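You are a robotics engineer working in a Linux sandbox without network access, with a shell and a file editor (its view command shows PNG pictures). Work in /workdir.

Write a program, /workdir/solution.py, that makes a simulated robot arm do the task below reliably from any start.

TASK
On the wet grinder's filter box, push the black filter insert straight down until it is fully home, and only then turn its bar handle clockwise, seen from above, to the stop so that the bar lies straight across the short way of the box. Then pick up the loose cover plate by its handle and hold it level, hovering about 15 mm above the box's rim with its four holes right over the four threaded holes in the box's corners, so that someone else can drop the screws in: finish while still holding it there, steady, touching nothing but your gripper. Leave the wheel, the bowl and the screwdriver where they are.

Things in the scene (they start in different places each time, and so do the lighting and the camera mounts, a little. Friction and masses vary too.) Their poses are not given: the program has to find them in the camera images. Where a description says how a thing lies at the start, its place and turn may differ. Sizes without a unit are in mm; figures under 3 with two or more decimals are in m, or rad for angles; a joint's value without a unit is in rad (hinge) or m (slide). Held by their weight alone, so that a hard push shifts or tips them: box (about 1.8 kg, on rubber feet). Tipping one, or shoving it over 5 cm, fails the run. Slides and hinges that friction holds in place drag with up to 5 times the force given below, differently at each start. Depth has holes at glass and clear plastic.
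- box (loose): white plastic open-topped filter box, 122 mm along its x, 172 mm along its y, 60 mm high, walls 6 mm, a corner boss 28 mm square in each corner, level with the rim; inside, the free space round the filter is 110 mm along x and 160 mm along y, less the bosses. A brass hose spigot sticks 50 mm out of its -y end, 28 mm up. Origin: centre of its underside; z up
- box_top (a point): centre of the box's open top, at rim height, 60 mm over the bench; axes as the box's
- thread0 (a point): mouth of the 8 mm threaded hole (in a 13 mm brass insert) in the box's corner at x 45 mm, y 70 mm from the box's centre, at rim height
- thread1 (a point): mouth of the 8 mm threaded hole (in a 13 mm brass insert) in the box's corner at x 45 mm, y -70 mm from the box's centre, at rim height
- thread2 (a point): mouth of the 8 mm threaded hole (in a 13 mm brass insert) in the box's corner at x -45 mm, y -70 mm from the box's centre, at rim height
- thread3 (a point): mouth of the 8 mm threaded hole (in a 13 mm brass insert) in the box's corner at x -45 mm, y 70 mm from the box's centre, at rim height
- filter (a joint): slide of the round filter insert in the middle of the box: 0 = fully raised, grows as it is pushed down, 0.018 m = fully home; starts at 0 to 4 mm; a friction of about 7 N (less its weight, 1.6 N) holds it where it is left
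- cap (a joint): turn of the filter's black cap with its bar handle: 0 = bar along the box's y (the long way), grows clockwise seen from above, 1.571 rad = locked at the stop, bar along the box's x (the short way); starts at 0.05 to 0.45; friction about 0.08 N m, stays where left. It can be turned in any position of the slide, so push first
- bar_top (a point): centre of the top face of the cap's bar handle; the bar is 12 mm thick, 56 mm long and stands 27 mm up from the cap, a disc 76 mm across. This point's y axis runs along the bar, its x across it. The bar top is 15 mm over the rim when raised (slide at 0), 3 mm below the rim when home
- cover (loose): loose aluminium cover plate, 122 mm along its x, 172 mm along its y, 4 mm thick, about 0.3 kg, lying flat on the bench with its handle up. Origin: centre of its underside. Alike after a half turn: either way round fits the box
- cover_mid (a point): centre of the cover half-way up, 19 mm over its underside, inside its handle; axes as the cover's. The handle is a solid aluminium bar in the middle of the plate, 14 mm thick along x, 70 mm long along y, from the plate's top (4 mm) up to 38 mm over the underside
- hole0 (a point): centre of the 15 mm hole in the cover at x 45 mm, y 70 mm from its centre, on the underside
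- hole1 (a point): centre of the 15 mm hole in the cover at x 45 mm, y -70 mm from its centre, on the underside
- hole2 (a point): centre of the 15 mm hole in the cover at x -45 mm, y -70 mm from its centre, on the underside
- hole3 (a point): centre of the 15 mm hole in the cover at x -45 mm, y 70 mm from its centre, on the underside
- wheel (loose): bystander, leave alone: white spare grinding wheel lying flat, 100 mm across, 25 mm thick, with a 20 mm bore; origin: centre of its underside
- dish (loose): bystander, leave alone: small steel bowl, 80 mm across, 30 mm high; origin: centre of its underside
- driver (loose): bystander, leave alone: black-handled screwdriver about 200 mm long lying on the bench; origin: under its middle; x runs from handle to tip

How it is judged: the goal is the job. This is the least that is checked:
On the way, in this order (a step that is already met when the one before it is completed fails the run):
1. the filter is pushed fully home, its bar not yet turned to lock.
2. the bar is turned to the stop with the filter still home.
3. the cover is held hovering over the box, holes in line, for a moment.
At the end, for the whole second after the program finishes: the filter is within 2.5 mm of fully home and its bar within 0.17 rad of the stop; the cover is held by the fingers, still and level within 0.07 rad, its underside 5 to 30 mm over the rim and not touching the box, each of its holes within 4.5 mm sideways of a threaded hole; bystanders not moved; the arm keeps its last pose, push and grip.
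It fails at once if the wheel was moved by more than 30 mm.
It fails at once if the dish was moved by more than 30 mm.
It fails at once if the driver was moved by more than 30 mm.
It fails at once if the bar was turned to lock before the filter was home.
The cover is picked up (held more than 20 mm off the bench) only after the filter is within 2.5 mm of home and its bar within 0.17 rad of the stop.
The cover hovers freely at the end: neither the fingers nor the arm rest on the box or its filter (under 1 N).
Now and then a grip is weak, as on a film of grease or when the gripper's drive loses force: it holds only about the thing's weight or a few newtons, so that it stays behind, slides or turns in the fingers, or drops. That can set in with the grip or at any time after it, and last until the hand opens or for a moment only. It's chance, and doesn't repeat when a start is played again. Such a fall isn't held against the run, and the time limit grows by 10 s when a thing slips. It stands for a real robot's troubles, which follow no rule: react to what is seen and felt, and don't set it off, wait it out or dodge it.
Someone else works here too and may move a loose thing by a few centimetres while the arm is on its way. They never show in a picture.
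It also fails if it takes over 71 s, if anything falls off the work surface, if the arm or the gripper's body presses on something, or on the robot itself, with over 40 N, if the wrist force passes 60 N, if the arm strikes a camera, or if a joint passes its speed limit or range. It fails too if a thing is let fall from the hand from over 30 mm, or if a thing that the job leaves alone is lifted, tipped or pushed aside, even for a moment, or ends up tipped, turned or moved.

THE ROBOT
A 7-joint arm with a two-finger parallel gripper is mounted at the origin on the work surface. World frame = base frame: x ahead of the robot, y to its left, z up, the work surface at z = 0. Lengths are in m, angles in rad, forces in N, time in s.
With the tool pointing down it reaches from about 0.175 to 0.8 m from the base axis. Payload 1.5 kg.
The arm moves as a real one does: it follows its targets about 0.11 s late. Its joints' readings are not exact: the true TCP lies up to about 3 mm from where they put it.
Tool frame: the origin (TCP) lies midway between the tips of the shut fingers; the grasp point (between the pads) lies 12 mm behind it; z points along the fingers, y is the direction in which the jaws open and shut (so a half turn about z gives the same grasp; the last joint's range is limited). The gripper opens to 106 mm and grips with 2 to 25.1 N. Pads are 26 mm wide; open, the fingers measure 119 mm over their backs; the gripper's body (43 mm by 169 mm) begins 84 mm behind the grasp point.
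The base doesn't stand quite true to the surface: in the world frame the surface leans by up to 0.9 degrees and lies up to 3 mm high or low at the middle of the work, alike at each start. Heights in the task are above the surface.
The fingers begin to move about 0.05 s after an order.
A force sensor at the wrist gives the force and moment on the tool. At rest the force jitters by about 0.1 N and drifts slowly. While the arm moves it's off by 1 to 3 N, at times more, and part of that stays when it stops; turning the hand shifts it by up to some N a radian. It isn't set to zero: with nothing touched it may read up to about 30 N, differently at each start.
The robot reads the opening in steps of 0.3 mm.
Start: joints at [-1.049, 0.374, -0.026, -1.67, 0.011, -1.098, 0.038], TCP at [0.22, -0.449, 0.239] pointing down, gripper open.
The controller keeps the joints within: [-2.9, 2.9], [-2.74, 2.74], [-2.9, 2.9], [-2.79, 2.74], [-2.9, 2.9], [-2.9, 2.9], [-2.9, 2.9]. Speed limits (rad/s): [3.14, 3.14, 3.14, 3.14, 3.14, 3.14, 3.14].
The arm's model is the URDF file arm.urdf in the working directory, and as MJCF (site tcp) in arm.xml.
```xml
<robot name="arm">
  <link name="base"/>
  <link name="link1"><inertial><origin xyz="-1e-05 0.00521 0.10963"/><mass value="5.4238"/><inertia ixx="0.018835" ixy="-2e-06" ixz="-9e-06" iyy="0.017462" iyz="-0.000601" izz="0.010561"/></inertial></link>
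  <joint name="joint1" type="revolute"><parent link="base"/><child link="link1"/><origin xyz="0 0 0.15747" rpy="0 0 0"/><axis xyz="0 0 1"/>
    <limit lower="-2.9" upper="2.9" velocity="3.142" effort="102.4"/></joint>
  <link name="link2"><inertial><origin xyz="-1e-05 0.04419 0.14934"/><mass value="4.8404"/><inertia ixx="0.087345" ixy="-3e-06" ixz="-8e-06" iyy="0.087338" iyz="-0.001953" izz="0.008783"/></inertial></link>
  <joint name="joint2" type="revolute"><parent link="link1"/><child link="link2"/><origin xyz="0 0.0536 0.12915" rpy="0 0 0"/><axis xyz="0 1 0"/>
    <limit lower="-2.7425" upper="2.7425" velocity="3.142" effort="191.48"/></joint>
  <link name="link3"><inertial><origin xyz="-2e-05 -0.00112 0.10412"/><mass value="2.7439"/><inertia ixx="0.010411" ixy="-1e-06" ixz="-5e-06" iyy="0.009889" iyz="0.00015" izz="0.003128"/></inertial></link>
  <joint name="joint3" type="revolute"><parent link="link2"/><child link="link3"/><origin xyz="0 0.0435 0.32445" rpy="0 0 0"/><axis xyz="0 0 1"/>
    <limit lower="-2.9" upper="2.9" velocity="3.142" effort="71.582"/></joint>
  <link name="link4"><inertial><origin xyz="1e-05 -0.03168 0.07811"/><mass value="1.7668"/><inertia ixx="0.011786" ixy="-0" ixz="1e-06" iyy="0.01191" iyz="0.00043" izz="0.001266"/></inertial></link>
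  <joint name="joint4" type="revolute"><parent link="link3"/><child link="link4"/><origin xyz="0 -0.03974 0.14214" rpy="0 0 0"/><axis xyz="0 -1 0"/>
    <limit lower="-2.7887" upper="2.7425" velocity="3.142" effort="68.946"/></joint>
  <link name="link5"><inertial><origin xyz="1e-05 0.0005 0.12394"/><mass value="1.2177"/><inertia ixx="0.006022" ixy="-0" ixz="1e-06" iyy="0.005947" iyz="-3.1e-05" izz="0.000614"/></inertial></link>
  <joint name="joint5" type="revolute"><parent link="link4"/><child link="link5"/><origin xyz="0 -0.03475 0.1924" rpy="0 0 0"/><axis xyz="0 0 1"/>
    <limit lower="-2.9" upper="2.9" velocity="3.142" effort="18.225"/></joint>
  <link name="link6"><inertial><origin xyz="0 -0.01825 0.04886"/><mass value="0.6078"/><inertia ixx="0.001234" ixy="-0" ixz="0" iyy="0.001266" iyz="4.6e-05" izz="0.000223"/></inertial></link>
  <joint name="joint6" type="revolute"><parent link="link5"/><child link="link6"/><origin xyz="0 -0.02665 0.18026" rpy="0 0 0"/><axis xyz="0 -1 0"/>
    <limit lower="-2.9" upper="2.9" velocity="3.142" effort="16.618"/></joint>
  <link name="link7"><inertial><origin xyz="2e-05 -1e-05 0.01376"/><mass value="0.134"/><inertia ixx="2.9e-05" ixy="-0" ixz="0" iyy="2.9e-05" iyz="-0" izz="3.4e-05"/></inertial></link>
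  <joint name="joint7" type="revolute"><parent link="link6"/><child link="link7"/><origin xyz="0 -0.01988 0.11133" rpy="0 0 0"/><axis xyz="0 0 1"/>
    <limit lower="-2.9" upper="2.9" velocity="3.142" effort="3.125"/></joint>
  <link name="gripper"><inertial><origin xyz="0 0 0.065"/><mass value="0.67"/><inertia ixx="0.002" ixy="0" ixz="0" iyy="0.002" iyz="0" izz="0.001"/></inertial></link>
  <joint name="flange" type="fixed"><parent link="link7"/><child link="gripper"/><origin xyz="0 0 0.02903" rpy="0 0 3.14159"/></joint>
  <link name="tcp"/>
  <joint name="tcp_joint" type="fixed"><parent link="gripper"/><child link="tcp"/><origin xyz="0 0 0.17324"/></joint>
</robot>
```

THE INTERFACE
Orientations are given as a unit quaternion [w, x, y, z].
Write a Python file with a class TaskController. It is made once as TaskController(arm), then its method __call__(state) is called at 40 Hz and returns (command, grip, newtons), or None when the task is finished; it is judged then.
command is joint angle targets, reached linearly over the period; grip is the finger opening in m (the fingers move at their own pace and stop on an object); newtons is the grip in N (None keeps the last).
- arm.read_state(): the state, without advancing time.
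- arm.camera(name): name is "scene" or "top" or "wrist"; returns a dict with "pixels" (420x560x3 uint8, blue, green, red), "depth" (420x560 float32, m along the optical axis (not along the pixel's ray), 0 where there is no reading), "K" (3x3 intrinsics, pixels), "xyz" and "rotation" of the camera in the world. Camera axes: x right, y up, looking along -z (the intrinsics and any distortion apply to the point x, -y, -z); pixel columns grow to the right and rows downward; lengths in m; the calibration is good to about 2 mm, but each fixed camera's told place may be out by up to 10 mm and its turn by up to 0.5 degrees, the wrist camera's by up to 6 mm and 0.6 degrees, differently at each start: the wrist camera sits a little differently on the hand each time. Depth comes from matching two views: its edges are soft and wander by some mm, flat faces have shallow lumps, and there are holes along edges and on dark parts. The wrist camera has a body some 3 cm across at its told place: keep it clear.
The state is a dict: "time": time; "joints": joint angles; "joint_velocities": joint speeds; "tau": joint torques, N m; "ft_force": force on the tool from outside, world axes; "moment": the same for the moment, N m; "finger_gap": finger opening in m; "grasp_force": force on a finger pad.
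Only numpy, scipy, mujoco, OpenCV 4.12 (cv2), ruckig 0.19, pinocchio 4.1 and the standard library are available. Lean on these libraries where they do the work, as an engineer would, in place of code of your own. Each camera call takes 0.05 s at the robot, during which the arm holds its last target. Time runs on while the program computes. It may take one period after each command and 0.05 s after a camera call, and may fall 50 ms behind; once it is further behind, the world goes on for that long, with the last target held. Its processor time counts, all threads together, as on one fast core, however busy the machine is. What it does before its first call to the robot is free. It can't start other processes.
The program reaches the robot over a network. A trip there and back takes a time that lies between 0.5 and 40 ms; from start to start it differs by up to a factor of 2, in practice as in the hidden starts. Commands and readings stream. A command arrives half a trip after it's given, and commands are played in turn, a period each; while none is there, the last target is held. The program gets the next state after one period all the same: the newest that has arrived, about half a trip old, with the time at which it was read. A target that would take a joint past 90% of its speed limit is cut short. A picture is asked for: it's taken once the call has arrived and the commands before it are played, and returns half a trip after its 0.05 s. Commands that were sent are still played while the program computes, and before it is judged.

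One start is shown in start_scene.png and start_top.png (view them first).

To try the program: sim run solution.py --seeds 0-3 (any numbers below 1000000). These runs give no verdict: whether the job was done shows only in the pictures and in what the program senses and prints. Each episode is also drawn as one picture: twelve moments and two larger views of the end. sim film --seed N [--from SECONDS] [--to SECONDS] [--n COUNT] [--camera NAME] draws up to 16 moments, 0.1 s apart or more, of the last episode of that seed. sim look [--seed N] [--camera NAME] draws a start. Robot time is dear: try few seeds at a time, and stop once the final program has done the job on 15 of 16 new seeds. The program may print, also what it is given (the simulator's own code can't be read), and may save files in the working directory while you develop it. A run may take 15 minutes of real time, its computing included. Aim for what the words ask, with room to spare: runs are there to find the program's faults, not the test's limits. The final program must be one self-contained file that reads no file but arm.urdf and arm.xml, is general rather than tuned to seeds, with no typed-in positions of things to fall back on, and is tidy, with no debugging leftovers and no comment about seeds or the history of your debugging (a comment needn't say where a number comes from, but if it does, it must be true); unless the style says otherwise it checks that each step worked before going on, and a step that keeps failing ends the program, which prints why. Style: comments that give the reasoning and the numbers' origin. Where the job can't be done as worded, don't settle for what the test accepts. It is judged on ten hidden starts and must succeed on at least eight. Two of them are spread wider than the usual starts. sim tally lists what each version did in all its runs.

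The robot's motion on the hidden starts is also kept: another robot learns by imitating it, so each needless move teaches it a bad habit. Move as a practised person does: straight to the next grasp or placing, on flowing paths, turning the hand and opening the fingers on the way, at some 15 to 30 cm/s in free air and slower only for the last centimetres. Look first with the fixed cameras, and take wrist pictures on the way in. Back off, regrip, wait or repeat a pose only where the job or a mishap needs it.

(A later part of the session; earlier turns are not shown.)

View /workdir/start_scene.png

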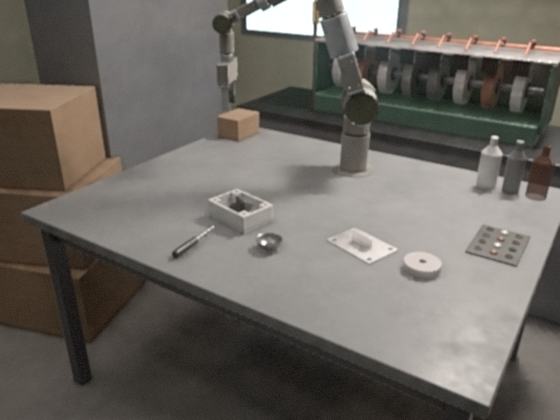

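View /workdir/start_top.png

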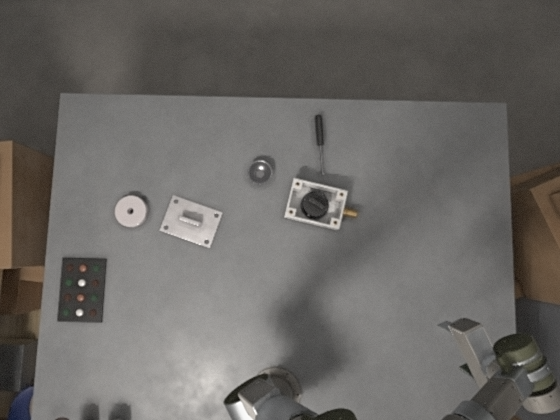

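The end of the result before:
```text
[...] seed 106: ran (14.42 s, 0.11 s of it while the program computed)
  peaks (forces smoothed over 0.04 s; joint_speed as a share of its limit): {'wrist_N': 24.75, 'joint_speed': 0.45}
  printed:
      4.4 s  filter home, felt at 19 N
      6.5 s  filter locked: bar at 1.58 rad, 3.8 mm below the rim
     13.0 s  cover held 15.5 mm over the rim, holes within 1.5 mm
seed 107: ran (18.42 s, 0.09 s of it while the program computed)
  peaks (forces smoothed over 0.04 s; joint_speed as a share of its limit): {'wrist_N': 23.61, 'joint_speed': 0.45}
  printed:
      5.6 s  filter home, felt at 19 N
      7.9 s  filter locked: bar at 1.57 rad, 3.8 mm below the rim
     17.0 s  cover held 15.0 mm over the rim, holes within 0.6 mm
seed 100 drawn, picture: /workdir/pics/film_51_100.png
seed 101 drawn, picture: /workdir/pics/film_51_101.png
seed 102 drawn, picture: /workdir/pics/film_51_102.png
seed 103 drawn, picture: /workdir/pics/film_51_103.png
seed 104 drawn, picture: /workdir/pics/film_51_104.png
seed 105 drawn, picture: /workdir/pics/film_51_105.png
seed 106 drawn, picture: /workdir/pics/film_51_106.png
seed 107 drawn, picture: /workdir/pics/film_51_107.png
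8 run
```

```bash
cd /workdir; sim run solution.py --seeds 108-115; python3 -c "
import cv2,glob,numpy as np
ims=[]
for s in range(100,116):
    im=cv2.imread(sorted(glob.glob(f'pics/film_*_{s}.png'))[-1])[675:];w=im[:,:600];t=im[:,600:]
    x=np.vstack([np.clip((w[:230,:480]/255)**.7*290,0,255).astype('u1'),t[70:290,60:540]]);cv2.putText(x,str(s),(420,20),0,.7,(0,255,255),2);ims.append(x)
cv2.imwrite('dev/a.png',np.vstack([np.hstack(ims[i:i+4]) for i in range(0,16,4)]))"
```

View /workdir/dev/a.png

```text
seed 108: ran (16.18 s, 0.11 s of it while the program computed)
  peaks (forces smoothed over 0.04 s; joint_speed as a share of its limit): {'wrist_N': 24.11, 'joint_speed': 0.45}; upsets: ['cover was moved 27 mm at 1.9 s']
  printed:
      5.4 s  filter home, felt at 18 N
      7.6 s  filter locked: bar at 1.57 rad, 3.8 mm below the rim
     14.8 s  cover held 15.2 mm over the rim, holes within 0.6 mm
seed 109: ran (16.57 s, 0.11 s of it while the program computed)
  peaks (forces smoothed over 0.04 s; joint_speed as a share of its limit): {'wrist_N': 21.31, 'joint_speed': 0.45}
  printed:
      4.6 s  filter home, felt at 15 N
      6.5 s  filter locked: bar at 1.58 rad, 3.6 mm below the rim
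     15.2 s  cover held 14.7 mm over the rim, holes within 0.8 mm
seed 110: ran (14.27 s, 0.12 s of it while the program computed)
  peaks (forces smoothed over 0.04 s; joint_speed as a share of its limit): {'wrist_N': 24.92, 'joint_speed': 0.51}
  printed:
      4.6 s  filter home, felt at 18 N
      6.8 s  filter locked: bar at 1.58 rad, 3.9 mm below the rim
     12.9 s  cover held 15.3 mm over the rim, holes within 0.5 mm
seed 111: ran (15.92 s, 0.12 s of it while the program computed)
  peaks (forces smoothed over 0.04 s; joint_speed as a share of its limit): {'wrist_N': 25.81, 'joint_speed': 0.46}
  printed:
      5.1 s  filter home, felt at 17 N
      7.3 s  filter locked: bar at 1.57 rad, 3.8 mm below the rim
     14.5 s  cover held 15.6 mm over the rim, holes within 1.0 mm
seed 112: ran (15.85 s, 0.1 s of it while the program computed)
  peaks (forces smoothed over 0.04 s; joint_speed as a share of its limit): {'wrist_N': 25.49, 'joint_speed': 0.45}
  printed:
      5.3 s  filter home, felt at 19 N
      7.6 s  filter locked: bar at 1.58 rad, 3.7 mm below the rim
     14.4 s  cover held 15.3 mm over the rim, holes within 0.6 mm
seed 113: ran (14.17 s, 0.11 s of it while the program computed)
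  peaks (forces smoothed over 0.04 s; joint_speed as a share of its limit): {'wrist_N': 24.45, 'joint_speed': 0.64}
  printed:
      4.8 s  filter home, felt at 18 N
      7.1 s  filter locked: bar at 1.57 rad, 3.5 mm below the rim
     12.8 s  cover held 15.0 mm over the rim, holes within 1.2 mm
seed 114: ran (14.58 s, 0.11 s of it while the program computed)
  peaks (forces smoothed over 0.04 s; joint_speed as a share of its limit): {'wrist_N': 23.06, 'joint_speed': 0.45}
  printed:
      4.8 s  filter home, felt at 17 N
      7.0 s  filter locked: bar at 1.58 rad, 3.9 mm below the rim
     13.2 s  cover held 15.1 mm over the rim, holes within 0.7 mm
seed 115: ran (16.59 s, 0.08 s of it while the program computed)
  peaks (forces smoothed over 0.04 s; joint_speed as a share of its limit): {'wrist_N': 23.93, 'joint_speed': 0.46}
  printed:
      4.7 s  filter home, felt at 18 N
      6.8 s  filter locked: bar at 1.59 rad, 3.7 mm below the rim
     15.2 s  cover held 15.4 mm over the rim, holes within 1.0 mm
seed 108 drawn, picture: /workdir/pics/film_59_108.png
seed 109 drawn, picture: /workdir/pics/film_59_109.png
seed 110 drawn, picture: /workdir/pics/film_59_110.png
seed 111 drawn, picture: /workdir/pics/film_59_111.png
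seed 112 drawn, picture: /workdir/pics/film_59_112.png
seed 113 drawn, picture: /workdir/pics/film_59_113.png
seed 114 drawn, picture: /workdir/pics/film_59_114.png
seed 115 drawn, picture: /workdir/pics/film_59_115.png
8 run
```

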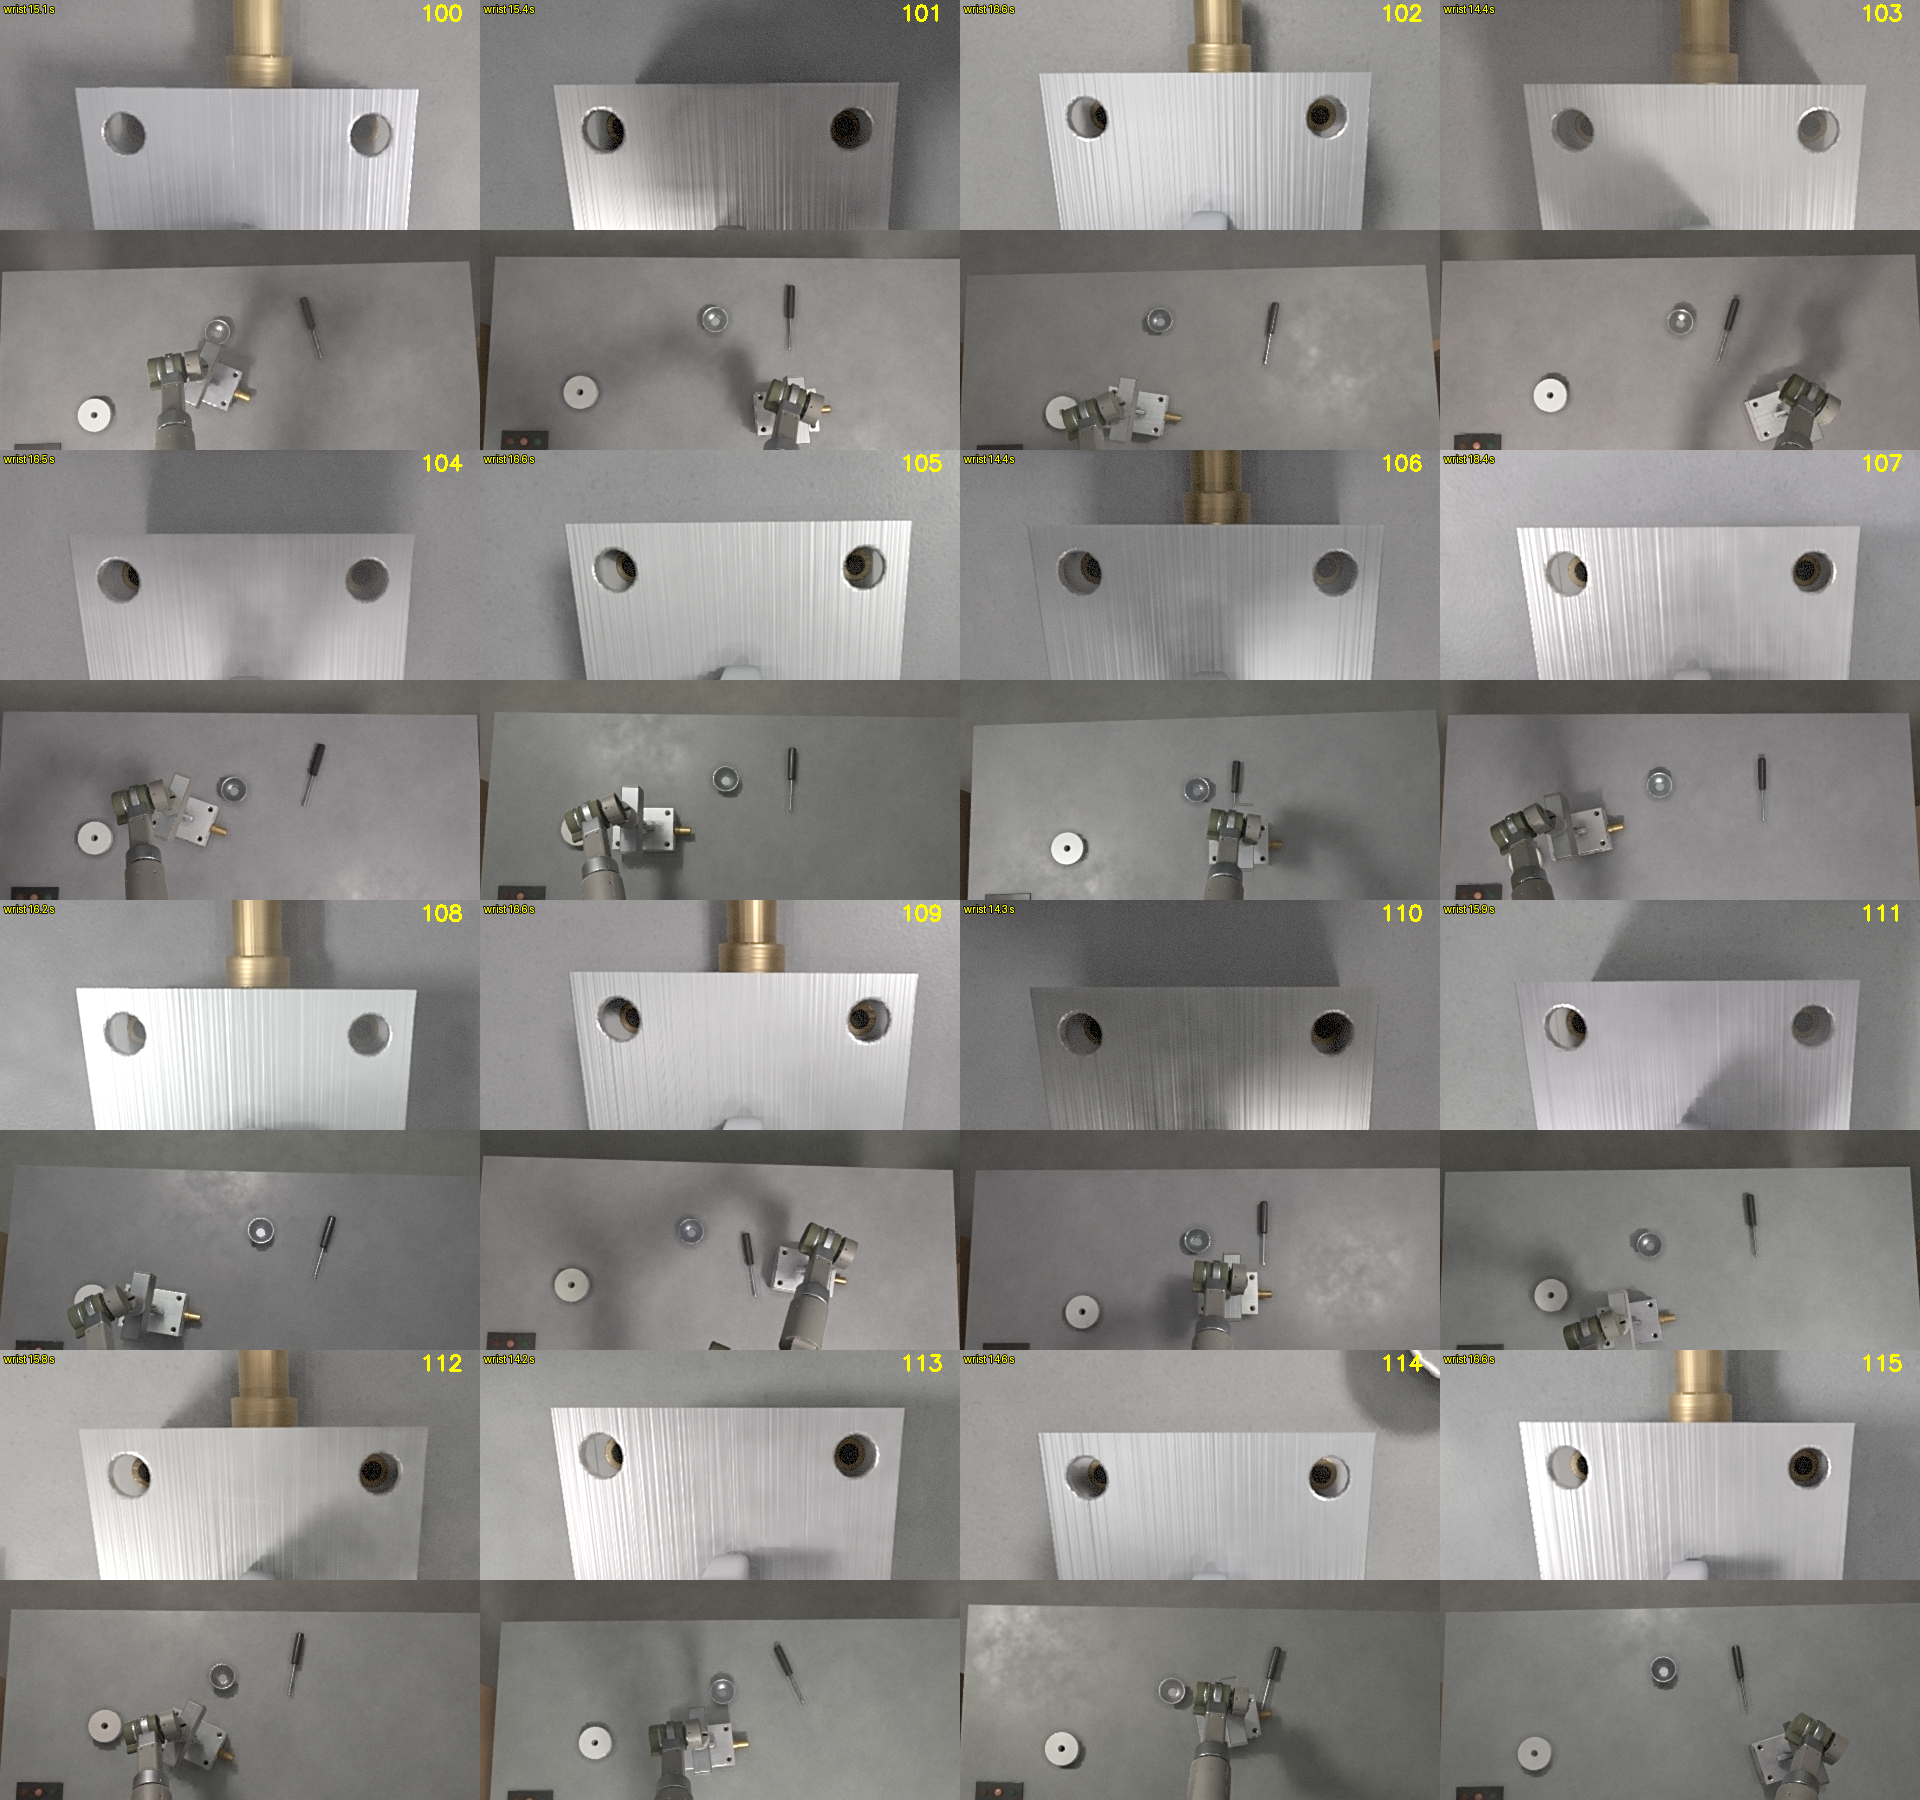

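```bash
cd /workdir; grep -n -i "dbg\|seed\|trial\|pickle\|open(" solution.py; grep -n "print(" solution.py; sim tally | tail -25; rm -rf __pycache__ dev/*.pkl
```

```text
696:        print(f"{self.state['time']:5.1f} s  {text}")
versions 1-6: 27 runs
version 7, dev/t.py: 1 runs, on seeds 11; peak wrist force 18 N, highest fall 0 mm, largest shift of a thing to be left alone 0 mm
version 8, dev/t.py: 1 runs, on seeds 12; peak wrist force 24 N, highest fall 0 mm, largest shift of a thing to be left alone 0 mm
version 9, dev/t.py: 1 runs, on seeds 14; peak wrist force 25 N, highest fall 19 mm, largest shift of a thing to be left alone 0 mm
version 10, dev/t.py: 1 runs, on seeds 15; peak wrist force 22 N, highest fall 0 mm, largest shift of a thing to be left alone 0 mm
version 11, dev/t.py: 4 runs, on seeds 13,15,18-19; peak wrist force 26 N, highest fall 0 mm, largest shift of a thing to be left alone 0 mm
version 12, dev/t.py: 1 runs, on seeds 11; peak wrist force 19 N, highest fall 0 mm, largest shift of a thing to be left alone 0 mm
version 13, dev/t.py: 1 runs, on seeds 13; peak wrist force 26 N, highest fall 22 mm, largest shift of a thing to be left alone 0 mm
version 14, dev/t.py: 1 runs, on seeds 18; peak wrist force 42 N, highest fall 22 mm, largest shift of a thing to be left alone 0 mm
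version 15, dev/t.py: 1 runs, on seeds 19; peak wrist force 25 N, highest fall 0 mm, largest shift of a thing to be left alone 0 mm
version 16, dev/t.py: 1 runs, on seeds 18; peak wrist force 25 N, highest fall 18 mm, largest shift of a thing to be left alone 0 mm
version 17, dev/t.py: 3 runs, on seeds 13,20-21; peak wrist force 27 N, highest fall 18 mm, largest shift of a thing to be left alone 0 mm
version 18, solution.py as it stands: 16 runs, on seeds 100-115; peak wrist force 26 N, highest fall 0 mm, largest shift of a thing to be left alone 0 mm
```

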